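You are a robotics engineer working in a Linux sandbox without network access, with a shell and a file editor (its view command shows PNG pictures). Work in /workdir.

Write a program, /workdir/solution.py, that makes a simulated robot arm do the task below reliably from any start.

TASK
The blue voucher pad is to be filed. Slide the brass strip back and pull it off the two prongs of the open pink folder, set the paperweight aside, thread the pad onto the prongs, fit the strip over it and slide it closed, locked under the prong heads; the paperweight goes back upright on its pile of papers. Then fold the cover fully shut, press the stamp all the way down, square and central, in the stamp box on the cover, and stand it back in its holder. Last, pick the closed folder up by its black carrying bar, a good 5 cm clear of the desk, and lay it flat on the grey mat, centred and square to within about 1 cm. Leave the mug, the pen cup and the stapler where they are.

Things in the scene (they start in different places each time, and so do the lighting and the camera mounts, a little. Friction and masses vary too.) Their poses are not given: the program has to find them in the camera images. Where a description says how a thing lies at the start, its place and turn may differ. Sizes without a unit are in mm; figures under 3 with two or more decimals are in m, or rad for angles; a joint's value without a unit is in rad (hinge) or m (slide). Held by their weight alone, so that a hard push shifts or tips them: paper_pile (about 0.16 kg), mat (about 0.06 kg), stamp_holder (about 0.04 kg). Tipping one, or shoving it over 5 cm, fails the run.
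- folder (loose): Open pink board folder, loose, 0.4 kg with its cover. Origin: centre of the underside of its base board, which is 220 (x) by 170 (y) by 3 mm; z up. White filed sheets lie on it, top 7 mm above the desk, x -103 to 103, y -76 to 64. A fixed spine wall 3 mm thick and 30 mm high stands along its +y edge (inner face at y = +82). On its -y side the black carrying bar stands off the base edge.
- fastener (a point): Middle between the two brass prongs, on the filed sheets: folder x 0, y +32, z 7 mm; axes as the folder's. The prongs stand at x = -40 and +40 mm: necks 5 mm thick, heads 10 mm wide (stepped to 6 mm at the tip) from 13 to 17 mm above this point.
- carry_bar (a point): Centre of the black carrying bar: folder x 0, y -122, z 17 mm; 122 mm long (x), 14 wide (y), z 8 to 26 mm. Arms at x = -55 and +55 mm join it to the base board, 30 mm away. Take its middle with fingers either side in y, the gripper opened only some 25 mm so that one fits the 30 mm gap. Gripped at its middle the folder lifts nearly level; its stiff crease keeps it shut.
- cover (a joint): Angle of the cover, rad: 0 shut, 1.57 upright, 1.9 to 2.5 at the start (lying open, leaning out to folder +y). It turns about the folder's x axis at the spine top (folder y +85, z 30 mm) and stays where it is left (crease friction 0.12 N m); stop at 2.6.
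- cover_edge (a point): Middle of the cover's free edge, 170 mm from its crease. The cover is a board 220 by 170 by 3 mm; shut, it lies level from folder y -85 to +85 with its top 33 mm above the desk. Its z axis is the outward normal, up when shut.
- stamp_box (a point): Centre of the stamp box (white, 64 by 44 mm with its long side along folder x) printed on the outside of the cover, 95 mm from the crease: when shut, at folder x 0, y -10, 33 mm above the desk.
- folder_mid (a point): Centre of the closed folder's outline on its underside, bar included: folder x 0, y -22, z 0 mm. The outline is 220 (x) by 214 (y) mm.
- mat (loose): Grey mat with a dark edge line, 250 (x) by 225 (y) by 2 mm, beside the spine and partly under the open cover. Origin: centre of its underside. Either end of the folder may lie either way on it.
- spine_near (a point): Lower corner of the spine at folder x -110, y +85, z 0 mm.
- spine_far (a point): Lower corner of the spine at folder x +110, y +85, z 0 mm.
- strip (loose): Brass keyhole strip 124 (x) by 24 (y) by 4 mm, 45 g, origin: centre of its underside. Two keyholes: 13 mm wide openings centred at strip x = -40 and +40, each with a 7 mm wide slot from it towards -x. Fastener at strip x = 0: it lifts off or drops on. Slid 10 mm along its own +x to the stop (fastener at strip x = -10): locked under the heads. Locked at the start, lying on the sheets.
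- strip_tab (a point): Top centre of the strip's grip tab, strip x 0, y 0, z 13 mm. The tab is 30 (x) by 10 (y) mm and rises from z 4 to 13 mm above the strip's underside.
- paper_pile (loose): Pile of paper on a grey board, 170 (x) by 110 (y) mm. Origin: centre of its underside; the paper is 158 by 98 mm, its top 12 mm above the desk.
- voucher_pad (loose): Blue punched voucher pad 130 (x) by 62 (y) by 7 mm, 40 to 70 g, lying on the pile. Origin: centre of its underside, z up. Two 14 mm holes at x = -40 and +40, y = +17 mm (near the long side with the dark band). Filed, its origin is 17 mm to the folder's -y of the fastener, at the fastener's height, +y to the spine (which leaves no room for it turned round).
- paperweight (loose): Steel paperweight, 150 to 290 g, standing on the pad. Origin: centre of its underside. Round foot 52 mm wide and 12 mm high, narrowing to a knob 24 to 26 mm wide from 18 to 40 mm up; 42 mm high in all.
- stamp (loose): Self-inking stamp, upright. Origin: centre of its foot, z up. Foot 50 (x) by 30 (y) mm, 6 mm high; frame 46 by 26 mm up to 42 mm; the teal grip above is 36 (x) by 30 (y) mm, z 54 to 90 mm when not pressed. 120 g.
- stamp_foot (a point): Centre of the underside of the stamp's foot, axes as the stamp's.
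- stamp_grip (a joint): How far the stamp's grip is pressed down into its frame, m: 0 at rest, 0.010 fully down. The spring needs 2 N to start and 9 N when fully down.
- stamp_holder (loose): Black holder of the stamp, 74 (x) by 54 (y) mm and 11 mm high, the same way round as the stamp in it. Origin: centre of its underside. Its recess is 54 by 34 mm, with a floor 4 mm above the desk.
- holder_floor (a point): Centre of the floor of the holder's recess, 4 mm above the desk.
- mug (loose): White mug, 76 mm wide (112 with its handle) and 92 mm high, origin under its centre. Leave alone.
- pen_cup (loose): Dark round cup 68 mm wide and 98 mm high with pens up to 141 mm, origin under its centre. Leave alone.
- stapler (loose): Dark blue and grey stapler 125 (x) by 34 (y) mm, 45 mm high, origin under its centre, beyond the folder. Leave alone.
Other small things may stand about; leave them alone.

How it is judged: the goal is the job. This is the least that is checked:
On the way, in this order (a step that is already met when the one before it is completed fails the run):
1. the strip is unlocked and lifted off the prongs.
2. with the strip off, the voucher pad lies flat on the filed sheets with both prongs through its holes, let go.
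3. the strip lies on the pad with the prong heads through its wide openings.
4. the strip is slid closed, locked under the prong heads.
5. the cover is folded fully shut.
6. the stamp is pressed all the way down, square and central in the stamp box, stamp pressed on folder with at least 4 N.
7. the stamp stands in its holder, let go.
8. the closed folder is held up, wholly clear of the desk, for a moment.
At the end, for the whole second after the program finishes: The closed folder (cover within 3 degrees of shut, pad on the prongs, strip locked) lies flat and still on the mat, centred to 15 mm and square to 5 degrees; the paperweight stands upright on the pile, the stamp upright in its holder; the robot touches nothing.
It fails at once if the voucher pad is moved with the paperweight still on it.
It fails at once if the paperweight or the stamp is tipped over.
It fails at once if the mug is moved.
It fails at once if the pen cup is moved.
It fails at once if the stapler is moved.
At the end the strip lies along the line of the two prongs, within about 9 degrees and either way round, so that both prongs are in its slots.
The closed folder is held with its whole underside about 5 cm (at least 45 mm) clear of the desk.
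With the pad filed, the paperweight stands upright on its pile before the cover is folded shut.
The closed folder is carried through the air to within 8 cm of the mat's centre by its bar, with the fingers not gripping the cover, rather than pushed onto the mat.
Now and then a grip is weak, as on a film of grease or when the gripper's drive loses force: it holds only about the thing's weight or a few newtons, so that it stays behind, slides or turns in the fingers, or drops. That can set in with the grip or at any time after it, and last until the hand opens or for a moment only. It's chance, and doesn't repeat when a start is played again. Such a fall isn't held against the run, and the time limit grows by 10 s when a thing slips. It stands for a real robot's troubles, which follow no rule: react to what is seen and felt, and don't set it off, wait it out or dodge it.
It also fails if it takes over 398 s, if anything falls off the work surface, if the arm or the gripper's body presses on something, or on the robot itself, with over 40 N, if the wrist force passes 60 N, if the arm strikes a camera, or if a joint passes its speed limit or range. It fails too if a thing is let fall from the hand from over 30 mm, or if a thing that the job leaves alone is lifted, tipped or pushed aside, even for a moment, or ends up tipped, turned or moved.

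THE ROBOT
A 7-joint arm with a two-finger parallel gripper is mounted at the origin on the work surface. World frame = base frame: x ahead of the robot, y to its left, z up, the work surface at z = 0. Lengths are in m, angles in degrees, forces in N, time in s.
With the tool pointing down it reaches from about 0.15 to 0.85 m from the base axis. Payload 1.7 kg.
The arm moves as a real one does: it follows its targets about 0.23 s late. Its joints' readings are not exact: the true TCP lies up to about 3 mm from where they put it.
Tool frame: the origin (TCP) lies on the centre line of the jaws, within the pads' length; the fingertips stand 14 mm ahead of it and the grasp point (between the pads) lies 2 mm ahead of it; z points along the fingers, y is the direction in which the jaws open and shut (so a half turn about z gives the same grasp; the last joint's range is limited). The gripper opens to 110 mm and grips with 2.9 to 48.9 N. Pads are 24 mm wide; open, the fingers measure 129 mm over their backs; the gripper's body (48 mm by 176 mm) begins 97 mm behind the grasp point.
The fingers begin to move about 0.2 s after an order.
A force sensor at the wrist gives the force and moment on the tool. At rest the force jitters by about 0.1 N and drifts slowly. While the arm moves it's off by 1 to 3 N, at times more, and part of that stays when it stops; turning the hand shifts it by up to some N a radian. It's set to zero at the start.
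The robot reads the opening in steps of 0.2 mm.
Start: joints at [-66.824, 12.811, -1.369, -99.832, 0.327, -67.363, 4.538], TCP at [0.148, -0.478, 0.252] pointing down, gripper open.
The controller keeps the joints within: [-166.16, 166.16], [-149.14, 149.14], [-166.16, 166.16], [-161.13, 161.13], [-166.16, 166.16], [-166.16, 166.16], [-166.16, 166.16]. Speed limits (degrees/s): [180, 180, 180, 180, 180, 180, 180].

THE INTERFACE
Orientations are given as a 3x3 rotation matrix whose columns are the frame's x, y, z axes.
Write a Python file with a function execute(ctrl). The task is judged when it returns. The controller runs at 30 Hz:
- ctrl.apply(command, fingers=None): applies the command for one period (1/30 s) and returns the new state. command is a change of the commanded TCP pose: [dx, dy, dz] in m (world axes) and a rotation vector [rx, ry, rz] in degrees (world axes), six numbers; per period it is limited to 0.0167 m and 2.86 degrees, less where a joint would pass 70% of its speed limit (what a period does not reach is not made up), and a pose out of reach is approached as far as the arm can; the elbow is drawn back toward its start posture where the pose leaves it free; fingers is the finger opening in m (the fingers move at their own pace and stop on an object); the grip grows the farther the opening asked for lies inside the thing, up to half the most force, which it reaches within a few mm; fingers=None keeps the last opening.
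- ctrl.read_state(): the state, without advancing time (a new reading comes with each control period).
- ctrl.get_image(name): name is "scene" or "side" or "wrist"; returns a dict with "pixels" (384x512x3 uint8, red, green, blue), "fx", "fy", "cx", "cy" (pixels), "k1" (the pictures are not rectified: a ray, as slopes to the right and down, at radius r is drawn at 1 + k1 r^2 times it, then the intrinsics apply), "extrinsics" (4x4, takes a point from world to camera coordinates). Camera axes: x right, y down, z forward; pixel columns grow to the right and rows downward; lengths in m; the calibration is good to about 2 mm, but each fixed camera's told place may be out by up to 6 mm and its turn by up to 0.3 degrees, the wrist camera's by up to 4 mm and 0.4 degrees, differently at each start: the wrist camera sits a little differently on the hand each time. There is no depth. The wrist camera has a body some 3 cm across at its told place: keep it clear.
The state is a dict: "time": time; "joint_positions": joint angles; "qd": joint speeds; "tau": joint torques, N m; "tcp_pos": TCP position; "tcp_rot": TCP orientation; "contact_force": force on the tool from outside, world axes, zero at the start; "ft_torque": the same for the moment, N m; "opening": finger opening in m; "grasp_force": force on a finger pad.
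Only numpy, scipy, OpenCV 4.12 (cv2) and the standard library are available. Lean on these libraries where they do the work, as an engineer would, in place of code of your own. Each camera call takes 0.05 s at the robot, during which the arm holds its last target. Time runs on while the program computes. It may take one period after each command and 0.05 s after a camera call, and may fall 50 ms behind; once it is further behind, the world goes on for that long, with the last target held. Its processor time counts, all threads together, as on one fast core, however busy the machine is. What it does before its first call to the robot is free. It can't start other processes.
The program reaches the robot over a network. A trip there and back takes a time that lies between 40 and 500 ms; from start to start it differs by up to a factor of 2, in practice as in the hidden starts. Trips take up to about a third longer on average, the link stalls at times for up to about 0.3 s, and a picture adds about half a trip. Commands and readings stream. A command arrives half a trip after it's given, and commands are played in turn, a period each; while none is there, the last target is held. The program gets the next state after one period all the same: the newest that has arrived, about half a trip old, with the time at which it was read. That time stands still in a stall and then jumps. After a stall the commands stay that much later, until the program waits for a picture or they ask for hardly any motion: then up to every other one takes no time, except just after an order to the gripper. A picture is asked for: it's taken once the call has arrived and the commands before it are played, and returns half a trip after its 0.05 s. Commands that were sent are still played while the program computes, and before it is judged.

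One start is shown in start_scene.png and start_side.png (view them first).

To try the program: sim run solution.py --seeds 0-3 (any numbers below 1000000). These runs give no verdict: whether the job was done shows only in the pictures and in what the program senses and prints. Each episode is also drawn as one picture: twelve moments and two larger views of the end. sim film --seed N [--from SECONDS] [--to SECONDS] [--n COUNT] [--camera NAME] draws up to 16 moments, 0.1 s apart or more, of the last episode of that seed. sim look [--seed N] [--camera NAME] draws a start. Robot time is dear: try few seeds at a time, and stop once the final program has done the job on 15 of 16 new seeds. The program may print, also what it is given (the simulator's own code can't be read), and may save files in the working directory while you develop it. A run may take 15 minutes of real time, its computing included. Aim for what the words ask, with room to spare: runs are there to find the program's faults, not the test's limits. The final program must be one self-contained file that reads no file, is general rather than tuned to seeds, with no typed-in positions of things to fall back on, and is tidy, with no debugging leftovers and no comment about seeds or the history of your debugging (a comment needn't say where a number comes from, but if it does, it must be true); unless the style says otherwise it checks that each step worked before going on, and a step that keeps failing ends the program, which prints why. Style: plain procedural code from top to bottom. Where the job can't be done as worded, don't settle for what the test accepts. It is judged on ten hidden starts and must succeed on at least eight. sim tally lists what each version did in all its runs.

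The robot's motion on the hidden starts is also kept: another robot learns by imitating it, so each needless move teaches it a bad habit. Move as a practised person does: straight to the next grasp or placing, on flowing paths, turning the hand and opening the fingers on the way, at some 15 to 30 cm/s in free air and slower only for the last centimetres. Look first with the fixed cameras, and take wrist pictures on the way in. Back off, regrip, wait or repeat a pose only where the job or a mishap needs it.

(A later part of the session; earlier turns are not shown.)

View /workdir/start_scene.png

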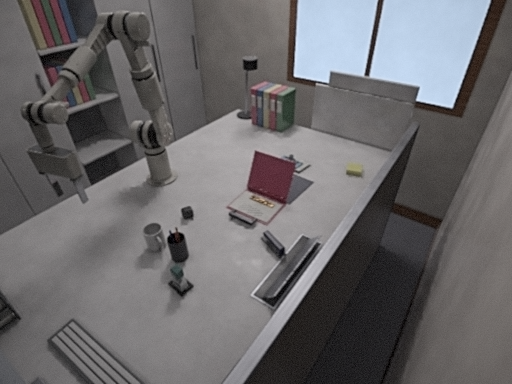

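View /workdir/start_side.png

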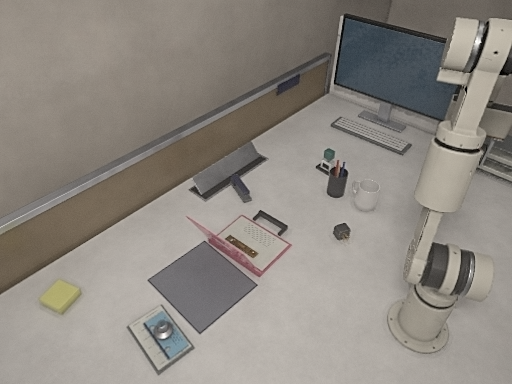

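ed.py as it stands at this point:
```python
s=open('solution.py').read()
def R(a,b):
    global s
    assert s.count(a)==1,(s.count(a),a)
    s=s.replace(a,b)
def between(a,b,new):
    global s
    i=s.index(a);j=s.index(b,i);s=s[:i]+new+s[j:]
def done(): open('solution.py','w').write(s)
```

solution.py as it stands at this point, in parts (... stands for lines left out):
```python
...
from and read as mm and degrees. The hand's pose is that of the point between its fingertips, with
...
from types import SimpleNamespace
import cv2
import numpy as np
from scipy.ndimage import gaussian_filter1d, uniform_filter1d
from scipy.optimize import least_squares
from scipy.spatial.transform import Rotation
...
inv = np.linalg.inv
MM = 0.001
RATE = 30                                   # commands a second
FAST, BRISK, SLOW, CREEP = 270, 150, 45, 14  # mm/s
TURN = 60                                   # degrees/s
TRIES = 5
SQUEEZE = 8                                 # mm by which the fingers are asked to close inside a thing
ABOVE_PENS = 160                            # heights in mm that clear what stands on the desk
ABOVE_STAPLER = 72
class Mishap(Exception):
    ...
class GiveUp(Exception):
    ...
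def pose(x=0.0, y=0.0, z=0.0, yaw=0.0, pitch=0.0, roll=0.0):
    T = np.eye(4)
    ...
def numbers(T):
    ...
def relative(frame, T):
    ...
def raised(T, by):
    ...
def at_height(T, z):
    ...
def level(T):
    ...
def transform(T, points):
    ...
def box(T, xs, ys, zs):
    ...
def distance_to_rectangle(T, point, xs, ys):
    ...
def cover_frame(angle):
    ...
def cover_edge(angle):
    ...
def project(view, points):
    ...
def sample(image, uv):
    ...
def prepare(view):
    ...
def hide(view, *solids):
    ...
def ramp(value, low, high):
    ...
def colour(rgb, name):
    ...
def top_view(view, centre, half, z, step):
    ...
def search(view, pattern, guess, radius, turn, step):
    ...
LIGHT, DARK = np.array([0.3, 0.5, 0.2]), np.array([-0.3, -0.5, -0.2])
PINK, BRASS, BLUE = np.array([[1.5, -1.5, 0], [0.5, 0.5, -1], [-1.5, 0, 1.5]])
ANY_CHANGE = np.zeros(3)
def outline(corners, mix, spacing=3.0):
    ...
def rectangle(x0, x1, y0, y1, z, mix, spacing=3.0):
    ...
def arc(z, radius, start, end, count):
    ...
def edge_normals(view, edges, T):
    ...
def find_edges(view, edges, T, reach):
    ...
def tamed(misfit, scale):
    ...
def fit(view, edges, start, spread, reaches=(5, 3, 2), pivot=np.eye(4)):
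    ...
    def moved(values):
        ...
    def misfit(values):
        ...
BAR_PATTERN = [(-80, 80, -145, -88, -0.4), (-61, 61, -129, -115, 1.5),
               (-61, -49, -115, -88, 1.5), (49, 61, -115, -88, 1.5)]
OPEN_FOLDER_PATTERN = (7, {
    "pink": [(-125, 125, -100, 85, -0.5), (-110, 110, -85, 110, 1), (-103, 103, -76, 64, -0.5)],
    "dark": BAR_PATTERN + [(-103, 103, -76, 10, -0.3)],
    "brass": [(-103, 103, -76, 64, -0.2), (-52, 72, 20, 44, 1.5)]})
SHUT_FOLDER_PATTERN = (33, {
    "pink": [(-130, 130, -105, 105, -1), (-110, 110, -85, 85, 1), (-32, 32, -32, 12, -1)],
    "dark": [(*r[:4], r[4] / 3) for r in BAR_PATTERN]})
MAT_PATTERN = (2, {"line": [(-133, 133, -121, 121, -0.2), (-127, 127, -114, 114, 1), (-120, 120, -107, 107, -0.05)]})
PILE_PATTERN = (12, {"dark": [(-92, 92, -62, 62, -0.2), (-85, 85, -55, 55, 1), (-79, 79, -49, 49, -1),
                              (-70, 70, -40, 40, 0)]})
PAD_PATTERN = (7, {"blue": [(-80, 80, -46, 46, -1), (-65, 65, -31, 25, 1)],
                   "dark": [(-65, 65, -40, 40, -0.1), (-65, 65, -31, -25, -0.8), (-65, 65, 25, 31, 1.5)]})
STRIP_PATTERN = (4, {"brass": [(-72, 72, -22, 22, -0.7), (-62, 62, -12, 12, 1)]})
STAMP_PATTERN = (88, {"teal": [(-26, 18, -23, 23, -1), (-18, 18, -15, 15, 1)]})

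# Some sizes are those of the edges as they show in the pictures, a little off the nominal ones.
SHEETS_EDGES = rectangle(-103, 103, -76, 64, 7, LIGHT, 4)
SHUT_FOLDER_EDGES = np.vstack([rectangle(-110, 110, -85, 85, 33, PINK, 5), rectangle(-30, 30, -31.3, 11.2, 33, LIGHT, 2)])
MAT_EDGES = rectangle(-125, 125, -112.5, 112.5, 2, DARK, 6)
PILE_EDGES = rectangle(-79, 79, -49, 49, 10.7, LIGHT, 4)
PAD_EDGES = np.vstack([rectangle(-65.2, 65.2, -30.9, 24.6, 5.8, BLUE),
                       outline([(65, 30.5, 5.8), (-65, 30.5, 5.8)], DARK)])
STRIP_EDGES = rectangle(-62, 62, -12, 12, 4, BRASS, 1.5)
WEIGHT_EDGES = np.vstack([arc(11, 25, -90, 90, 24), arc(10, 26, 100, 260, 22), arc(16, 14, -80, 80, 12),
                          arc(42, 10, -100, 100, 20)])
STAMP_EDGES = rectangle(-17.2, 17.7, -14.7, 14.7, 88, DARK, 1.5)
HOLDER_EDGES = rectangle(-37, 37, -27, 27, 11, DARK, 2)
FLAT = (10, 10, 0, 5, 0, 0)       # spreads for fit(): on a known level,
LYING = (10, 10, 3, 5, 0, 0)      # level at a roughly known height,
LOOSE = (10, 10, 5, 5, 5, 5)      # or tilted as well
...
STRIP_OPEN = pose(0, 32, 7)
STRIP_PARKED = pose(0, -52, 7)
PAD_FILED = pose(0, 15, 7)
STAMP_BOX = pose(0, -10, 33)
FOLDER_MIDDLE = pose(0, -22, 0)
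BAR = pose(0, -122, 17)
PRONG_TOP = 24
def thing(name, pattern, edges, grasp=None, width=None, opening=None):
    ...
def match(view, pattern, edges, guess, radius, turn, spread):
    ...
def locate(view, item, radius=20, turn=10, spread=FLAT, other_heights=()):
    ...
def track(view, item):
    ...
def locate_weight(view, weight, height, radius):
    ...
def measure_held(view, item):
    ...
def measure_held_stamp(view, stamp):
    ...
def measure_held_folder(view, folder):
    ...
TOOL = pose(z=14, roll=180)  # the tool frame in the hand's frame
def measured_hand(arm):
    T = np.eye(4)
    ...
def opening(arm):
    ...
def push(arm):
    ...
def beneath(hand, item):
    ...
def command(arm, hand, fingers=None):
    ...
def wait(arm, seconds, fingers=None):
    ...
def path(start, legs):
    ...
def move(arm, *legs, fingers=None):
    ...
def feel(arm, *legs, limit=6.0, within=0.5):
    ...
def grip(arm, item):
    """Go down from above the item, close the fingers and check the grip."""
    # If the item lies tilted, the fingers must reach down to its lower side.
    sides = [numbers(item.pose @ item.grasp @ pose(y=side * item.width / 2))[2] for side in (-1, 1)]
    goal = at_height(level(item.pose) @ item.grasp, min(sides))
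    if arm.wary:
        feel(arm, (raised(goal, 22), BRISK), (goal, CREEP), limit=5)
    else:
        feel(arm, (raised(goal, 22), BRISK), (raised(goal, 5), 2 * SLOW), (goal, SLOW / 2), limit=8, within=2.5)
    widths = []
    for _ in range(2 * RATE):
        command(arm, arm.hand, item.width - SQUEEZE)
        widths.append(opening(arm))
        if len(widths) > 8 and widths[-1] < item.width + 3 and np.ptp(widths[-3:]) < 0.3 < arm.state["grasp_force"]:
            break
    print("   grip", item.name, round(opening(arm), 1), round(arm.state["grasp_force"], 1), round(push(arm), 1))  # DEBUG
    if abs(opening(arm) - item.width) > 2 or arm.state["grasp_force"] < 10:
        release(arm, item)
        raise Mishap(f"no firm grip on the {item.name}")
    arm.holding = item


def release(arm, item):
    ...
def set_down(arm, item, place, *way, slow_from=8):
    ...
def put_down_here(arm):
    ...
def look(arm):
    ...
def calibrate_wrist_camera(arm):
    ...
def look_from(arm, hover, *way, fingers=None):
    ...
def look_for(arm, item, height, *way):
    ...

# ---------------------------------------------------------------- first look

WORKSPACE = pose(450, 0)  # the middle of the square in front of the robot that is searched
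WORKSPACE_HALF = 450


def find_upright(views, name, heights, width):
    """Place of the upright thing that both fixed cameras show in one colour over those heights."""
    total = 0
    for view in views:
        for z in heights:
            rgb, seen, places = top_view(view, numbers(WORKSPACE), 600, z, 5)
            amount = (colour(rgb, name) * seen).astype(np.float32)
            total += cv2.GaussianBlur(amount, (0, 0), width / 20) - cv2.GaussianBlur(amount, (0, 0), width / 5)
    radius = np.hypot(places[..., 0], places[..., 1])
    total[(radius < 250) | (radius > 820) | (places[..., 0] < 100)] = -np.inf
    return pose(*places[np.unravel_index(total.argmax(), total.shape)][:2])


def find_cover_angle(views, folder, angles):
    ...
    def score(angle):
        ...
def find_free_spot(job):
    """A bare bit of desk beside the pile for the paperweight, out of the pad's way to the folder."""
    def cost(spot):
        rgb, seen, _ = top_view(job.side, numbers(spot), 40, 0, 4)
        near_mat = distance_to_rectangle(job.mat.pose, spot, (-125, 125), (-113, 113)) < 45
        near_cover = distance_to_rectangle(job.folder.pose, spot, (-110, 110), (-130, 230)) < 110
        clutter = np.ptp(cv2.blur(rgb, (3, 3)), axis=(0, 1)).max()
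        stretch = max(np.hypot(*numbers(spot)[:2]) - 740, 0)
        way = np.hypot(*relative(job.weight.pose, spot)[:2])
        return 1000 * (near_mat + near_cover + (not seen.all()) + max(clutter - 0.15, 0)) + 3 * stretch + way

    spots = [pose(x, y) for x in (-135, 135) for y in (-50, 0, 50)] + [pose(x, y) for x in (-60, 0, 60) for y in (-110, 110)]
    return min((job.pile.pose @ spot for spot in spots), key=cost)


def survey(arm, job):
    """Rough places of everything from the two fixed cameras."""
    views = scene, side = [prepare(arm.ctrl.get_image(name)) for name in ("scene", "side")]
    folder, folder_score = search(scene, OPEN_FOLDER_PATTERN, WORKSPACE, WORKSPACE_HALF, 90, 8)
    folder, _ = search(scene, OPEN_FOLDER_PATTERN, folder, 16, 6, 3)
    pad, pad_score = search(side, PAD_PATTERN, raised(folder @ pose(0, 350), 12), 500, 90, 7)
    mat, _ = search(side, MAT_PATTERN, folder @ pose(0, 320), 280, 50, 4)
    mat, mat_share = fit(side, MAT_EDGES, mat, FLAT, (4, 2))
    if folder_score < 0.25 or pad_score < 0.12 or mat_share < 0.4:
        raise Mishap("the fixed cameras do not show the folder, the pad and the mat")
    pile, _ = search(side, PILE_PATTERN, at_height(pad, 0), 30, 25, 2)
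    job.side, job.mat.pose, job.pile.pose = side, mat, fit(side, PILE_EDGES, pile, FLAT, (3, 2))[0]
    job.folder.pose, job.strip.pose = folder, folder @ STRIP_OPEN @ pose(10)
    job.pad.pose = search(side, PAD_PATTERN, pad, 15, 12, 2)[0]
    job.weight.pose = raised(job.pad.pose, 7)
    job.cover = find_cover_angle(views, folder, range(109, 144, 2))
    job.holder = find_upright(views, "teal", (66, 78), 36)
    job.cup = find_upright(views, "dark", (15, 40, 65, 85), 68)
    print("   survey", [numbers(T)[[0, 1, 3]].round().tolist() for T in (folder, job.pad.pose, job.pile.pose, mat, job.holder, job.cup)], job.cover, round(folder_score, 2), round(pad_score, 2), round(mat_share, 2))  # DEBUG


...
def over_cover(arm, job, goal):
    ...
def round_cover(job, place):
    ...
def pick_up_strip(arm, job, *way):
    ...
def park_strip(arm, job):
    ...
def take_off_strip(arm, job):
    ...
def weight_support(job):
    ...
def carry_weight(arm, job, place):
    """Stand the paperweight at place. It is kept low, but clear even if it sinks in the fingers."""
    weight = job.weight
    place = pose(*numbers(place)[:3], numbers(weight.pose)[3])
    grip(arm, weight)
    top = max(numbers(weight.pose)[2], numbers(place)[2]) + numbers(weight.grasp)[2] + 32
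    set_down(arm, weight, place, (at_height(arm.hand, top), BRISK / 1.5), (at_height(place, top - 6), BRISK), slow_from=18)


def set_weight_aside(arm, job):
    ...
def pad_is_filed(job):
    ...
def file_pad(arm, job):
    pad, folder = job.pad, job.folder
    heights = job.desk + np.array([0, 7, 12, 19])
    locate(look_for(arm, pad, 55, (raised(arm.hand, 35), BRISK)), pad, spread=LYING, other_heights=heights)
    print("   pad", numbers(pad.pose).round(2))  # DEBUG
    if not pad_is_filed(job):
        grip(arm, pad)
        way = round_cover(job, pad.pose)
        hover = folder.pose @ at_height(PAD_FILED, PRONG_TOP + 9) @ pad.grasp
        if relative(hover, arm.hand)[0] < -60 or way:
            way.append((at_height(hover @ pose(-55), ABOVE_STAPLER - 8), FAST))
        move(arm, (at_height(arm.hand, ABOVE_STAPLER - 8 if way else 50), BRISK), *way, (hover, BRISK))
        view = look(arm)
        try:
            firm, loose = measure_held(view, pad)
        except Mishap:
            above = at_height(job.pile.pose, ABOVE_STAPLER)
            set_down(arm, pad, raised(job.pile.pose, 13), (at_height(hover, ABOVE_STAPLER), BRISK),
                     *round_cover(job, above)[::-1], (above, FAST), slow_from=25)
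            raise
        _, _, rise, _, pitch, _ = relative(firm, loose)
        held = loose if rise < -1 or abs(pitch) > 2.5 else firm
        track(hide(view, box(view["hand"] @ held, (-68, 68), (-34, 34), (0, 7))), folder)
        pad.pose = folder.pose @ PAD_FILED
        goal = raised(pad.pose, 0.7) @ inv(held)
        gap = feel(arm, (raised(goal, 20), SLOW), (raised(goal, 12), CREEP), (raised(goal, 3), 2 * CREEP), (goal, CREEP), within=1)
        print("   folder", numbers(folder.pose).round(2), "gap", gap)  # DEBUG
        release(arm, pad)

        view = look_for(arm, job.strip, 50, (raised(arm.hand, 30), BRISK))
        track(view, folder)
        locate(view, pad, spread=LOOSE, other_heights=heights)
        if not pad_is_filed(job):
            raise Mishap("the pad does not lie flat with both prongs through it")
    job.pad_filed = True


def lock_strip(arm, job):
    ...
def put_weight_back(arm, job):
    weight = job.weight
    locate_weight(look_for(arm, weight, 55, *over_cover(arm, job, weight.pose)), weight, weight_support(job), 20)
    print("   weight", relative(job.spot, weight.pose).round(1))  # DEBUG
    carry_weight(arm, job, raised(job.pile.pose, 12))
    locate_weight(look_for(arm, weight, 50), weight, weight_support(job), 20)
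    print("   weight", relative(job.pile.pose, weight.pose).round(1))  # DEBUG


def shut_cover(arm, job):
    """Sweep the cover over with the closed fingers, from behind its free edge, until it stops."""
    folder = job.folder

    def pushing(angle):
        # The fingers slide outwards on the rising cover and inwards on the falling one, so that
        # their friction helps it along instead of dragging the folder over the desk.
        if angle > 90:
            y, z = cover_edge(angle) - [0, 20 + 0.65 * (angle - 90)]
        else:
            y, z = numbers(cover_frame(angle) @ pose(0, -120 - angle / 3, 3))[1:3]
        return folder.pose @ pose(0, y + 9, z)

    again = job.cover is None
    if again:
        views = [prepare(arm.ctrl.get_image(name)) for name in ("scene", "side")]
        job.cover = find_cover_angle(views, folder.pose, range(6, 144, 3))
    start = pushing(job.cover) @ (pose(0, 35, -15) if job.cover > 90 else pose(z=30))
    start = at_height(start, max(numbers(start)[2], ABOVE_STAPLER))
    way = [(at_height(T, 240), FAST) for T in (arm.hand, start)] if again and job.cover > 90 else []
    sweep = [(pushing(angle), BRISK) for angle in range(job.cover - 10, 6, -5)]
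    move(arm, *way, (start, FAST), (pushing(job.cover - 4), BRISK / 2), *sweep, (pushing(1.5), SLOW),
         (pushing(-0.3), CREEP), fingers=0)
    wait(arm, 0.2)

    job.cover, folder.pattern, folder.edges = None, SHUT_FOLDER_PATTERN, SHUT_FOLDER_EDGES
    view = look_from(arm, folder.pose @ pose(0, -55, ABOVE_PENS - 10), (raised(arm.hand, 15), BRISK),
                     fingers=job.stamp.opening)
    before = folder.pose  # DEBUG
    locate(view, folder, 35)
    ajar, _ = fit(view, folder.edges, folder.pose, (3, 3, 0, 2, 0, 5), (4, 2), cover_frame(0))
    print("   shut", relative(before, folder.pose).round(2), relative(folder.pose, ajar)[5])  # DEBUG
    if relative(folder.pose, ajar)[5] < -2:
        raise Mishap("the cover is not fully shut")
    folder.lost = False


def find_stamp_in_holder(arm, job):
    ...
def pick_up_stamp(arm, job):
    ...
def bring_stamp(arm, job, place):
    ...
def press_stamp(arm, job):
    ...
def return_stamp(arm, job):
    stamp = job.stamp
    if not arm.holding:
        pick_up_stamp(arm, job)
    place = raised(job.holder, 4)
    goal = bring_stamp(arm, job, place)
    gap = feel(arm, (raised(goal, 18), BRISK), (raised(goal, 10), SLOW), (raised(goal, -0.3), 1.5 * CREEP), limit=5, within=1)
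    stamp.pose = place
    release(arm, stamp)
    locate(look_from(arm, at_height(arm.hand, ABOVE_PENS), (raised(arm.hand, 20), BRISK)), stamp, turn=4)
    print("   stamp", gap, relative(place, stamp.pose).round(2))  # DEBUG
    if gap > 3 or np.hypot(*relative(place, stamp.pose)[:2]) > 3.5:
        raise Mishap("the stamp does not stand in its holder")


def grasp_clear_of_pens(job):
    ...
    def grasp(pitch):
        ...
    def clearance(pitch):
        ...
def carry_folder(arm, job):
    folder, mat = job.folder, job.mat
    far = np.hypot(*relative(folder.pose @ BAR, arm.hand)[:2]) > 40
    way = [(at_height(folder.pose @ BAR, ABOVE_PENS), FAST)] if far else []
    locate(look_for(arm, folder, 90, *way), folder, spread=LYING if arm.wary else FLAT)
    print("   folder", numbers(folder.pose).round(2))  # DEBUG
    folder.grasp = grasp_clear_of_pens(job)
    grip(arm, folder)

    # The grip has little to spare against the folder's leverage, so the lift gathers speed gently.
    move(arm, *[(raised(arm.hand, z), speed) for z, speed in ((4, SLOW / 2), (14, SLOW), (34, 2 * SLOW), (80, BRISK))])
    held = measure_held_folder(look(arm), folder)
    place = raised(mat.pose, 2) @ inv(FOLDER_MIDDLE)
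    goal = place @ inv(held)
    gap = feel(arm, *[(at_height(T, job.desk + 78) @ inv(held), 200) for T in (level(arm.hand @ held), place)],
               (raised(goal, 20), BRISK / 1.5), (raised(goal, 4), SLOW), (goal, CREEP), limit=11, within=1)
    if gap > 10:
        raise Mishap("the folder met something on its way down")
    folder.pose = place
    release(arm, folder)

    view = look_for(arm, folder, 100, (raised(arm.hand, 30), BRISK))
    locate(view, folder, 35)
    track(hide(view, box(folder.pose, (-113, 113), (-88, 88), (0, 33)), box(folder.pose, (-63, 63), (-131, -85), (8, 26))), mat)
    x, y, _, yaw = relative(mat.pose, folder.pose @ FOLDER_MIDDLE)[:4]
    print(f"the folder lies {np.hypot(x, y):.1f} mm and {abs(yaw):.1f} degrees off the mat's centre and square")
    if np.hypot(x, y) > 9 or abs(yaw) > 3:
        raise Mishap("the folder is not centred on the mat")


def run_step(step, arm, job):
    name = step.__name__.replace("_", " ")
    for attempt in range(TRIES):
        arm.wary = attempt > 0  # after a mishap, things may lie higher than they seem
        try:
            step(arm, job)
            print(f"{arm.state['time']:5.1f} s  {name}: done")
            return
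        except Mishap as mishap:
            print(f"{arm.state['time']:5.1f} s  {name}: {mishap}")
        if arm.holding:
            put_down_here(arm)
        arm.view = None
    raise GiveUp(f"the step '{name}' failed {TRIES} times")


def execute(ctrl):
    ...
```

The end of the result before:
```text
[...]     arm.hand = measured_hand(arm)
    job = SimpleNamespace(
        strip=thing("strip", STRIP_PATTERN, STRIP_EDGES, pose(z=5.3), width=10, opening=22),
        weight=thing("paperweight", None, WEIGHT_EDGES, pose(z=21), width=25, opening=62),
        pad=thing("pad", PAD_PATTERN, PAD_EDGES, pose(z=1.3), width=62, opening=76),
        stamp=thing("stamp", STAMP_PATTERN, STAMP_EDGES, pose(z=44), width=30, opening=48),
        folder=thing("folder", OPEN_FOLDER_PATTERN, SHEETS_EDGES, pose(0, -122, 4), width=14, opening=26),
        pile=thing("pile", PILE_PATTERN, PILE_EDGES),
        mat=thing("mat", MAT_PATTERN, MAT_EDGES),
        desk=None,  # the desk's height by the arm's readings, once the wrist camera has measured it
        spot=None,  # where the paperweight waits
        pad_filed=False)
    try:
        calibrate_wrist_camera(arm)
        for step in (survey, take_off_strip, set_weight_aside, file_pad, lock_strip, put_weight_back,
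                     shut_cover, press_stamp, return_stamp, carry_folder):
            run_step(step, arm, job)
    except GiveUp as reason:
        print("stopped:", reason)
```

```bash
cd /workdir && sed -i '/# DEBUG$/d' solution.py && cat > t.py <<'EOF'
from ed import *
R('''        if len(widths) > 8 and widths[-1] < item.width + 3 and np.ptp(widths[-3:]) < 0.3 < arm.state["grasp_force"]:
            break''','''        settled = len(widths) > 8 and widths[-1] < item.width + 3 and np.ptp(widths[-3:]) < 0.3
        if settled and arm.state["grasp_force"] > 0.3:
            break''')
R('''        gap = feel(arm, (raised(goal, 20), SLOW), (raised(goal, 12), CREEP), (raised(goal, 3), 2 * CREEP), (goal, CREEP), within=1)''',
'''        feel(arm, (raised(goal, 20), SLOW), (raised(goal, 12), CREEP), (raised(goal, 3), 2 * CREEP),
             (goal, CREEP), within=1)''')
R('''    locate_weight(look_for(arm, weight, 50), weight, weight_support(job), 20)
''','''    locate_weight(look_for(arm, weight, 50), weight, weight_support(job), 20)
    if distance_to_rectangle(job.pile.pose, weight.pose, (-53, 53), (-23, 23)) > 0:
        raise Mishap("the paperweight does not stand wholly on its pile")
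''')
R('''SHUT_FOLDER_EDGES = np.vstack([rectangle(-110, 110, -85, 85, 33, PINK, 5), rectangle(-30, 30, -31.3, 11.2, 33, LIGHT, 2)])''',
'''SHUT_FOLDER_EDGES = np.vstack([rectangle(-110, 110, -85, 85, 33, PINK, 5),
                               rectangle(-30, 30, -31.3, 11.2, 33, LIGHT, 2)])''')
R('''    spots = [pose(x, y) for x in (-135, 135) for y in (-50, 0, 50)] + [pose(x, y) for x in (-60, 0, 60) for y in (-110, 110)]
''','''    spots = [pose(x, y) for x in (-135, 135) for y in (-50, 0, 50)]
    spots += [pose(x, y) for x in (-60, 0, 60) for y in (-110, 110)]
''')
R('''    set_down(arm, weight, place, (at_height(arm.hand, top), BRISK / 1.5), (at_height(place, top - 6), BRISK), slow_from=18)''',
'''    set_down(arm, weight, place, (at_height(arm.hand, top), BRISK / 1.5), (at_height(place, top - 6), BRISK),
             slow_from=18)''')
R('''    gap = feel(arm, (raised(goal, 18), BRISK), (raised(goal, 10), SLOW), (raised(goal, -0.3), 1.5 * CREEP), limit=5, within=1)''',
'''    gap = feel(arm, (raised(goal, 18), BRISK), (raised(goal, 10), SLOW), (raised(goal, -0.3), 1.5 * CREEP),
               limit=5, within=1)''')
R('''    track(hide(view, box(folder.pose, (-113, 113), (-88, 88), (0, 33)), box(folder.pose, (-63, 63), (-131, -85), (8, 26))), mat)''',
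'''    track(hide(view, box(folder.pose, (-113, 113), (-88, 88), (0, 33)),
               box(folder.pose, (-63, 63), (-131, -85), (8, 26))), mat)''')
R('''    views = scene, side = [prepare(arm.ctrl.get_image(name)) for name in ("scene", "side")]
''','''    scene, side = views = fixed_views(arm)
''')
R('''        views = [prepare(arm.ctrl.get_image(name)) for name in ("scene", "side")]
        job.cover = find_cover_angle(views, folder.pose, range(6, 144, 3))''','''        job.cover = find_cover_angle(fixed_views(arm), folder.pose, range(6, 144, 3))''')
R('''def find_upright(views,''','''def fixed_views(arm):
    return [prepare(arm.ctrl.get_image(name)) for name in ("scene", "side")]


def find_upright(views,''')
R('''    again = job.cover is None
''','''    again = job.cover is None  # an earlier sweep has left the cover at an unknown angle
''')
done()
EOF
python3 t.py; awk 'length>120{print FILENAME": "FNR": "length}' solution.py; python3 -m pyflakes solution.py 2>&1 | head; grep -n -i "seed\|debug\|open(" solution.py; python3 - <<'EOF'
import ast,re
s=open('/workdir/solution.py').read()
t=ast.parse(s)
names=[n.id for n in ast.walk(t) if isinstance(n,ast.Name) and isinstance(n.ctx,ast.Load)]
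for n in t.body:
    if isinstance(n,(ast.FunctionDef,ast.ClassDef)) and n.name not in names: print('unused',n.name)
    if isinstance(n,ast.Assign):
        for m in ast.walk(n):
            if isinstance(m,ast.Name) and isinstance(m.ctx,ast.Store) and m.id not in names: print('unused',m.id)
for f in ast.walk(t):
    if isinstance(f,ast.FunctionDef):
        L={n.id for n in ast.walk(f) if isinstance(n,ast.Name) and isinstance(n.ctx,ast.Load)}
        S={n.id for n in ast.walk(f) if isinstance(n,ast.Name) and isinstance(n.ctx,ast.Store)}|{a.arg for a in f.args.args}
        if S-L-{'_'}: print(f.name,S-L-{'_'})
EOF
```

```text
unused execute
```

```bash
cd /workdir && sed -i "s/{arm.state\['time'\]:5.1f}/{arm.ctrl.read_state()['time']:5.1f}/" solution.py && grep -n "5.1f" solution.py && sim run solution.py --seeds 100-103; sim tally | tail -8
```

```text
1027:            print(f"{arm.ctrl.read_state()['time']:5.1f} s  {name}: done")
1030:            print(f"{arm.ctrl.read_state()['time']:5.1f} s  {name}: {mishap}")
seed 100: ran (97.8 s, 1.1 s of it while the program computed)
  peaks (forces smoothed over 0.04 s; joint_speed as a share of its limit): {'wrist_N': 16.84, 'joint_speed': 0.31}
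  printed:
      1.2 s  survey: done
     11.7 s  take off strip: done
     20.8 s  set weight aside: done
     25.9 s  file pad: the pad slipped from the fingers
     33.4 s  file pad: the pad slipped from the fingers
     45.5 s  file pad: done
     53.4 s  lock strip: done
     62.9 s  put weight back: done
     69.6 s  shut cover: done
     79.6 s  press stamp: done
     85.5 s  return stamp: done
    the folder lies 3.7 mm and 0.5 degrees off the mat's centre and square
     96.4 s  carry folder: done
seed 101: ran (87.28 s, 1.06 s of it while the program computed)
  peaks (forces smoothed over 0.04 s; joint_speed as a share of its limit): {'wrist_N': 19.51, 'joint_speed': 0.32}
  printed:
      1.2 s  survey: done
     11.9 s  take off strip: done
     21.9 s  set weight aside: done
     33.7 s  file pad: done
     41.5 s  lock strip: done
     51.3 s  put weight back: done
     57.8 s  shut cover: done
     67.9 s  press stamp: done
     74.5 s  return stamp: done
    the folder lies 3.1 mm and 0.7 degrees off the mat's centre and square
     85.9 s  carry folder: done
seed 102: ran (83.62 s, 1.11 s of it while the program computed)
  peaks (forces smoothed over 0.04 s; joint_speed as a share of its limit): {'wrist_N': 16.75, 'joint_speed': 0.28}
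  printed:
      1.2 s  survey: done
     11.5 s  take off strip: done
     20.5 s  set weight aside: done
     31.8 s  file pad: done
     39.5 s  lock strip: done
     48.6 s  put weight back: done
     55.2 s  shut cover: done
     65.3 s  press stamp: done
     71.2 s  return stamp: done
    the folder lies 2.4 mm and 0.8 degrees off the mat's centre and square
     82.2 s  carry folder: done
seed 103: ran (86.17 s, 1.04 s of it while the program computed)
  peaks (forces smoothed over 0.04 s; joint_speed as a share of its limit): {'wrist_N': 20.07, 'joint_speed': 0.3}
  printed:
      1.1 s  survey: done
     11.7 s  take off strip: done
     21.4 s  set weight aside: done
     33.1 s  file pad: done
     40.7 s  lock strip: done
     50.2 s  put weight back: done
     57.1 s  shut cover: done
     67.3 s  press stamp: done
     73.4 s  return stamp: done
    the folder lies 3.2 mm and 0.5 degrees off the mat's centre and square
     84.8 s  carry folder: done
seed 100 drawn, picture: /workdir/pics/film_39_100.png
seed 101 drawn, picture: /workdir/pics/film_39_101.png
seed 102 drawn, picture: /workdir/pics/film_39_102.png
seed 103 drawn, picture: /workdir/pics/film_39_103.png
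4 run
version 4, dev.py: 1 runs, on seeds 0; peak wrist force 21 N, highest fall 0 mm, largest shift of a thing to be left alone 0 mm
version 5, dev.py: 1 runs, on seeds 0; peak wrist force 22 N, highest fall 1 mm, largest shift of a thing to be left alone 0 mm
version 6, dev.py: 1 runs, on seeds 12; peak wrist force 13 N, highest fall 0 mm, largest shift of a thing to be left alone 0 mm
version 7, dev.py: 3 runs, on seeds 11-13; peak wrist force 32 N, highest fall 1 mm, largest shift of a thing to be left alone 15 mm
version 8, dev.py: 4 runs, on seeds 5-7,11; peak wrist force 29 N, highest fall 8 mm, largest shift of a thing to be left alone 0 mm
version 9, dev.py: 4 runs, on seeds 7-10; peak wrist force 20 N, highest fall 1 mm, largest shift of a thing to be left alone 0 mm
version 10, dev.py: 2 runs, on seeds 1-2; peak wrist force 26 N, highest fall 52 mm, largest shift of a thing to be left alone 0 mm
version 11, solution.py as it stands: 4 runs, on seeds 100-103; peak wrist force 20 N, highest fall 36 mm, largest shift of a thing to be left alone 0 mm
```

View /workdir/pics/film_39_100.png

```bash
cd /workdir && sim film --seed 100 --from 23.5 --to 35 --n 16 --camera side
```

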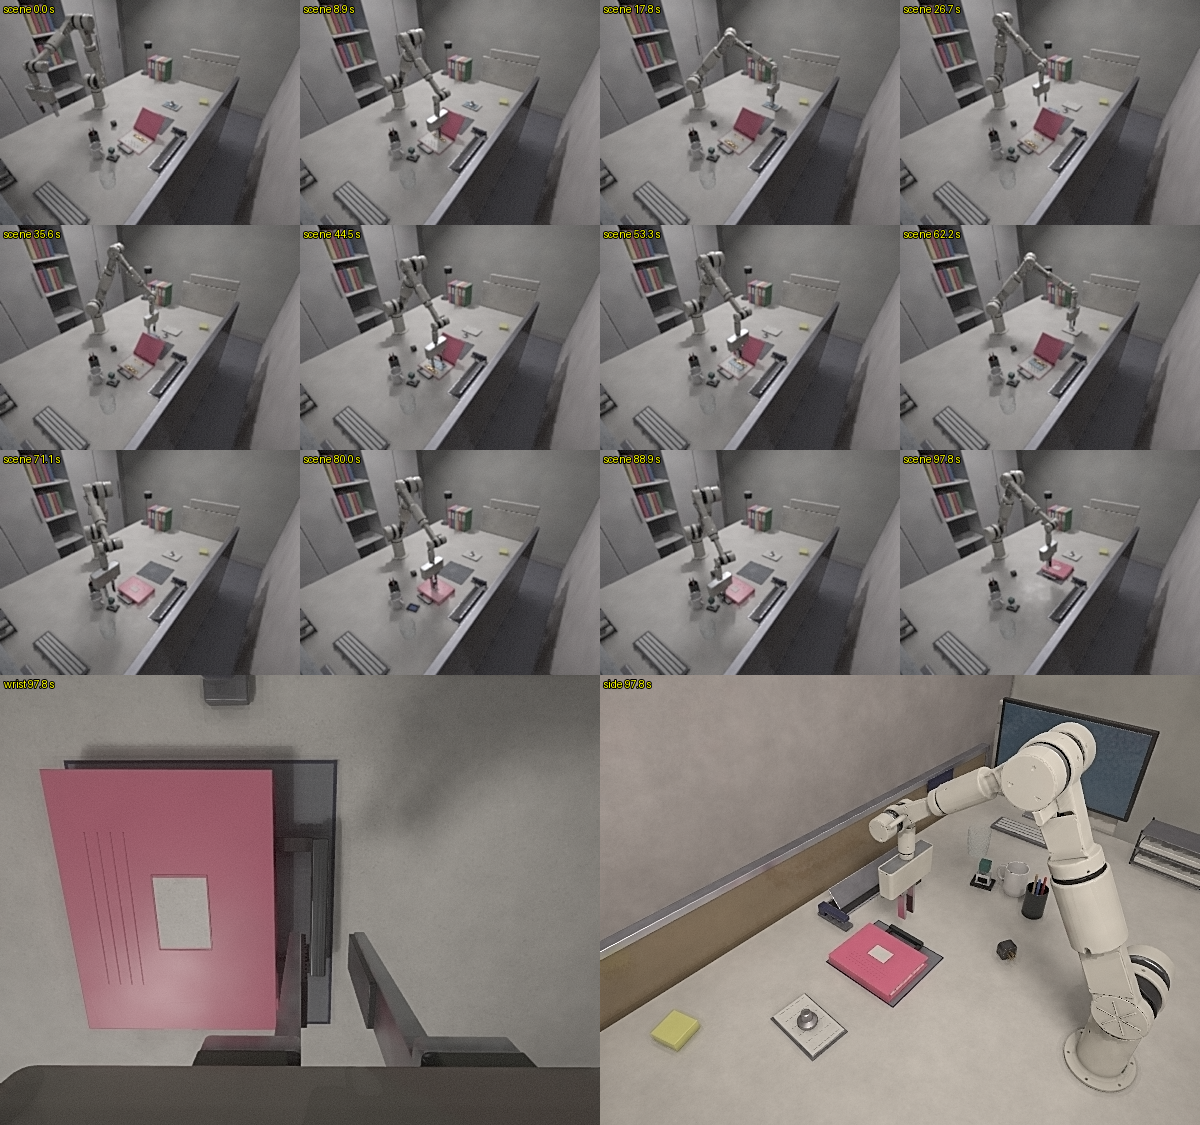

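```text
picture: /workdir/pics/part_7_100.png
```

View /workdir/pics/part_7_100.png

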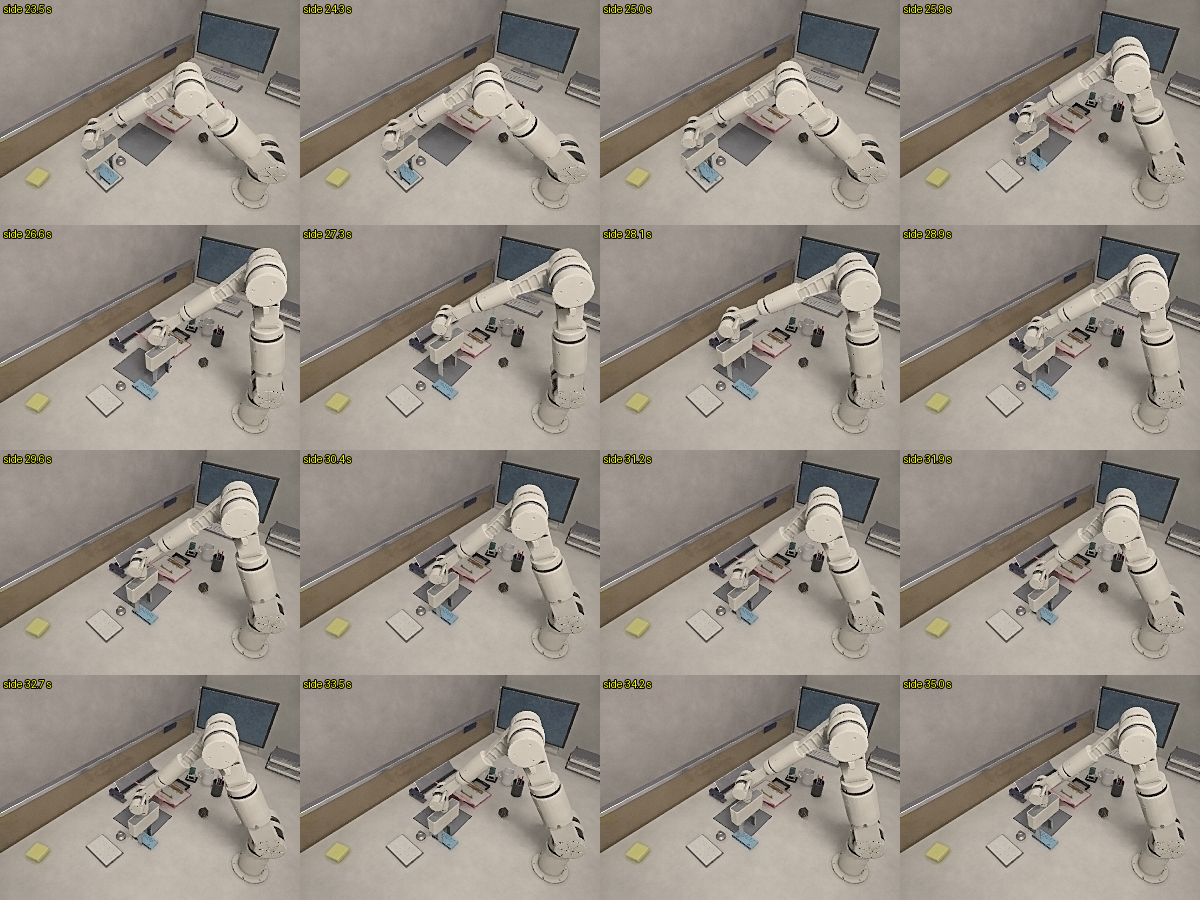

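```bash
cd /workdir && sim film --seed 100 --from 24.7 --to 26.2 --n 16 --camera wrist; sim film --seed 100 --from 32.3 --to 33.8 --n 16 --camera wrist
```

```text
picture: /workdir/pics/part_8_100.png
picture: /workdir/pics/part_9_100.png
```

View /workdir/pics/part_8_100.png

View /workdir/pics/part_9_100.png

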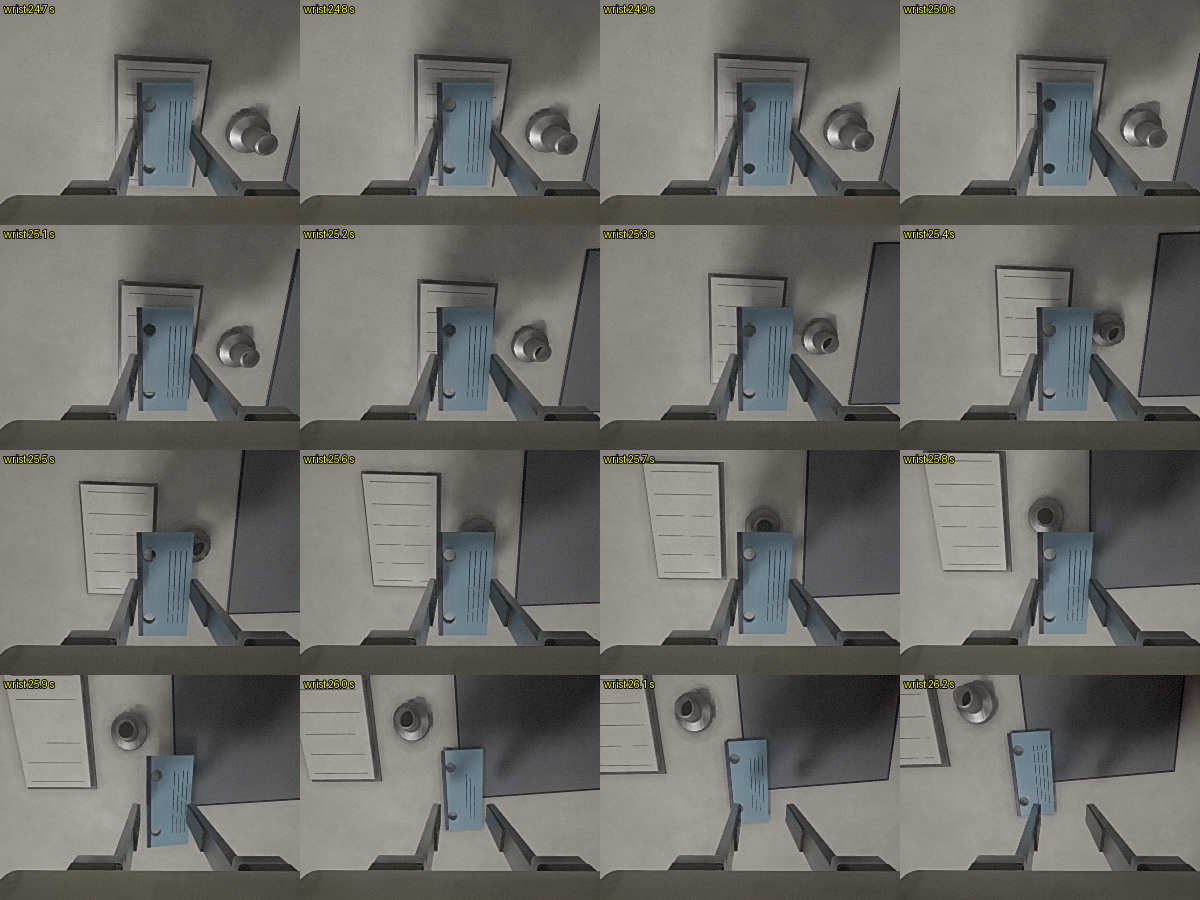

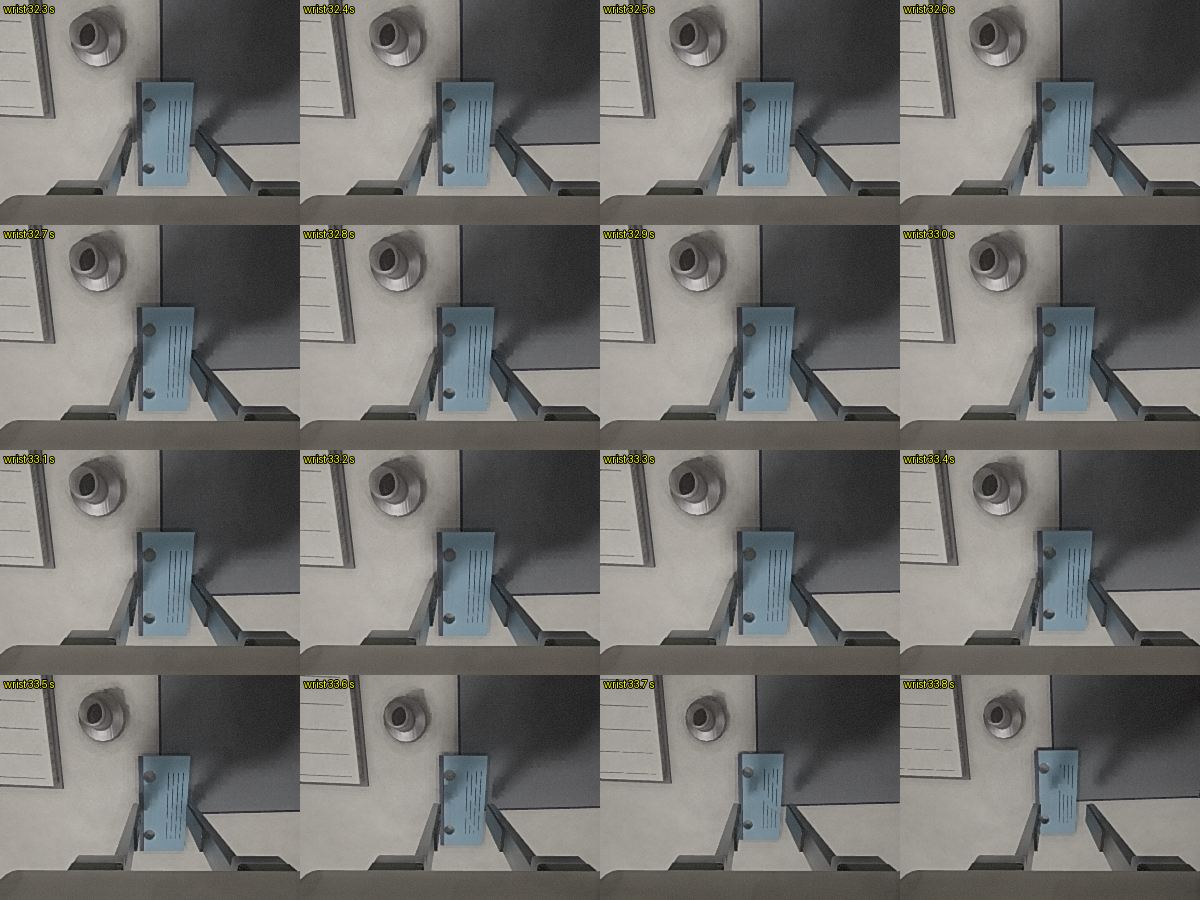

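```bash
cd /workdir && cat > t.py <<'EOF'
from ed import *
R('''    def cost(spot):
        rgb, seen, _ = top_view(job.side''','''    start = numbers(job.pad.pose)[:2]
    ends = [T for T, _ in round_cover(job, job.pad.pose)] + [job.folder.pose]
    pad_way = np.linspace(start, numbers(ends[0])[:2], 30)

    def cost(spot):
        rgb, seen, _ = top_view(job.side''')
R('''        way = np.hypot(*relative(job.weight.pose, spot)[:2])
        return 1000 * (near_mat + near_cover + (not seen.all()) + max(clutter - 0.15, 0)) + 3 * stretch + way
''','''        in_way = max(100 - np.linalg.norm(pad_way - numbers(spot)[:2], axis=1).min(), 0)
        distance = np.hypot(*relative(job.weight.pose, spot)[:2])
        unfit = near_mat + near_cover + (not seen.all()) + max(clutter - 0.15, 0)
        return 1000 * unfit + 3 * (stretch + in_way) + distance
''')
done()
EOF
python3 t.py; cat rp.py | head -40; python3 - <<'EOF'
import pickle
d=pickle.load(open('/workdir/d/s0.pkl','rb')); print(type(d), list(d) if isinstance(d,dict) else len(d))
EOF
```

```text
from solution import *
import pickle,solution
solution.wait=lambda *a:None
np.set_printoptions(precision=2,suppress=True,linewidth=200)
def load(k):
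    log,pics=pickle.load(open(f'd/run_{k}.pkl','rb'))
    cur=[0]
    arm=SimpleNamespace(ctrl=SimpleNamespace(get_image=lambda n:pics[cur[0]][1],read_state=lambda:pics[cur[0]][2]),state=pics[0][2]);arm.hand=measured_hand(arm)
    calibrate_wrist_camera(arm);V={}
    for i in range(3,len(pics)):
        if pics[i][0]=='wrist': cur[0]=i;arm.view=None;V[i]=look(arm)
    return log,V
def zoom(v,edges,T,half=60,k=6,reach=3):
    uv,n=edge_normals(v,edges,T);c=((uv.min(0)+uv.max(0))/2).round().astype(int)-half
    A=np.array([[k,0,(.5-c[0])*k-.5],[0,k,(.5-c[1])*k-.5]],float)
    o=cv2.warpAffine(np.clip(v['rgb'][...,::-1]*170,0,255).astype(np.uint8),A,(2*half*k,)*2,flags=cv2.INTER_CUBIC)
    t,_,f,vis=find_edges(v,edges,T,reach)
    for p,q,ff,vv in zip(uv,t,f,vis):
        if vv: cv2.circle(o,tuple((A@[*p,1]).round().astype(int).tolist()),1,(0,255,0),-1)
        if ff: cv2.circle(o,tuple((A@[*q,1]).round().astype(int).tolist()),1,(0,0,255),-1)
    return o
def save(ims,w=3):
    ims=[cv2.resize(i,(660,660)) if i.shape[0]!=660 else i for i in ims]
    while len(ims)%w: ims.append(ims[0]*0)
    cv2.imwrite('d/a.png',np.vstack([np.hstack(ims[r:r+w]) for r in range(0,len(ims),w)]))
def res(v,es,T,reach=3):
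    r=[]
    for e in es:
        t,n,f,vis=find_edges(v,e,T,reach); uv,_=edge_normals(v,e,T); dd=((t-uv)*n).sum(1)[f]; r+=[np.median(dd) if len(dd) else 9]
    return np.array(r)
def sides(x0,x1,y0,y1,z,m,sp=2):
    c=[(x0,y0,z),(x1,y0,z),(x1,y1,z),(x0,y1,z),(x0,y0,z)];return [outline(c[i:i+2],m,sp) for i in range(4)]
def dump(log,a,b,k,F):
  for i,(c,f,s) in enumerate(log):
    if a<s['time']<b and i%k==0: print(round(s['time'],2),f,relative(F,measured_hand(SimpleNamespace(state=s))),F[:3,:3].T@s['contact_force'],round(s['opening']*1e3,1),round(s['grasp_force'],1))
  print()
<class 'dict'> ['s', 'scene', 'side', 'wrist']
```

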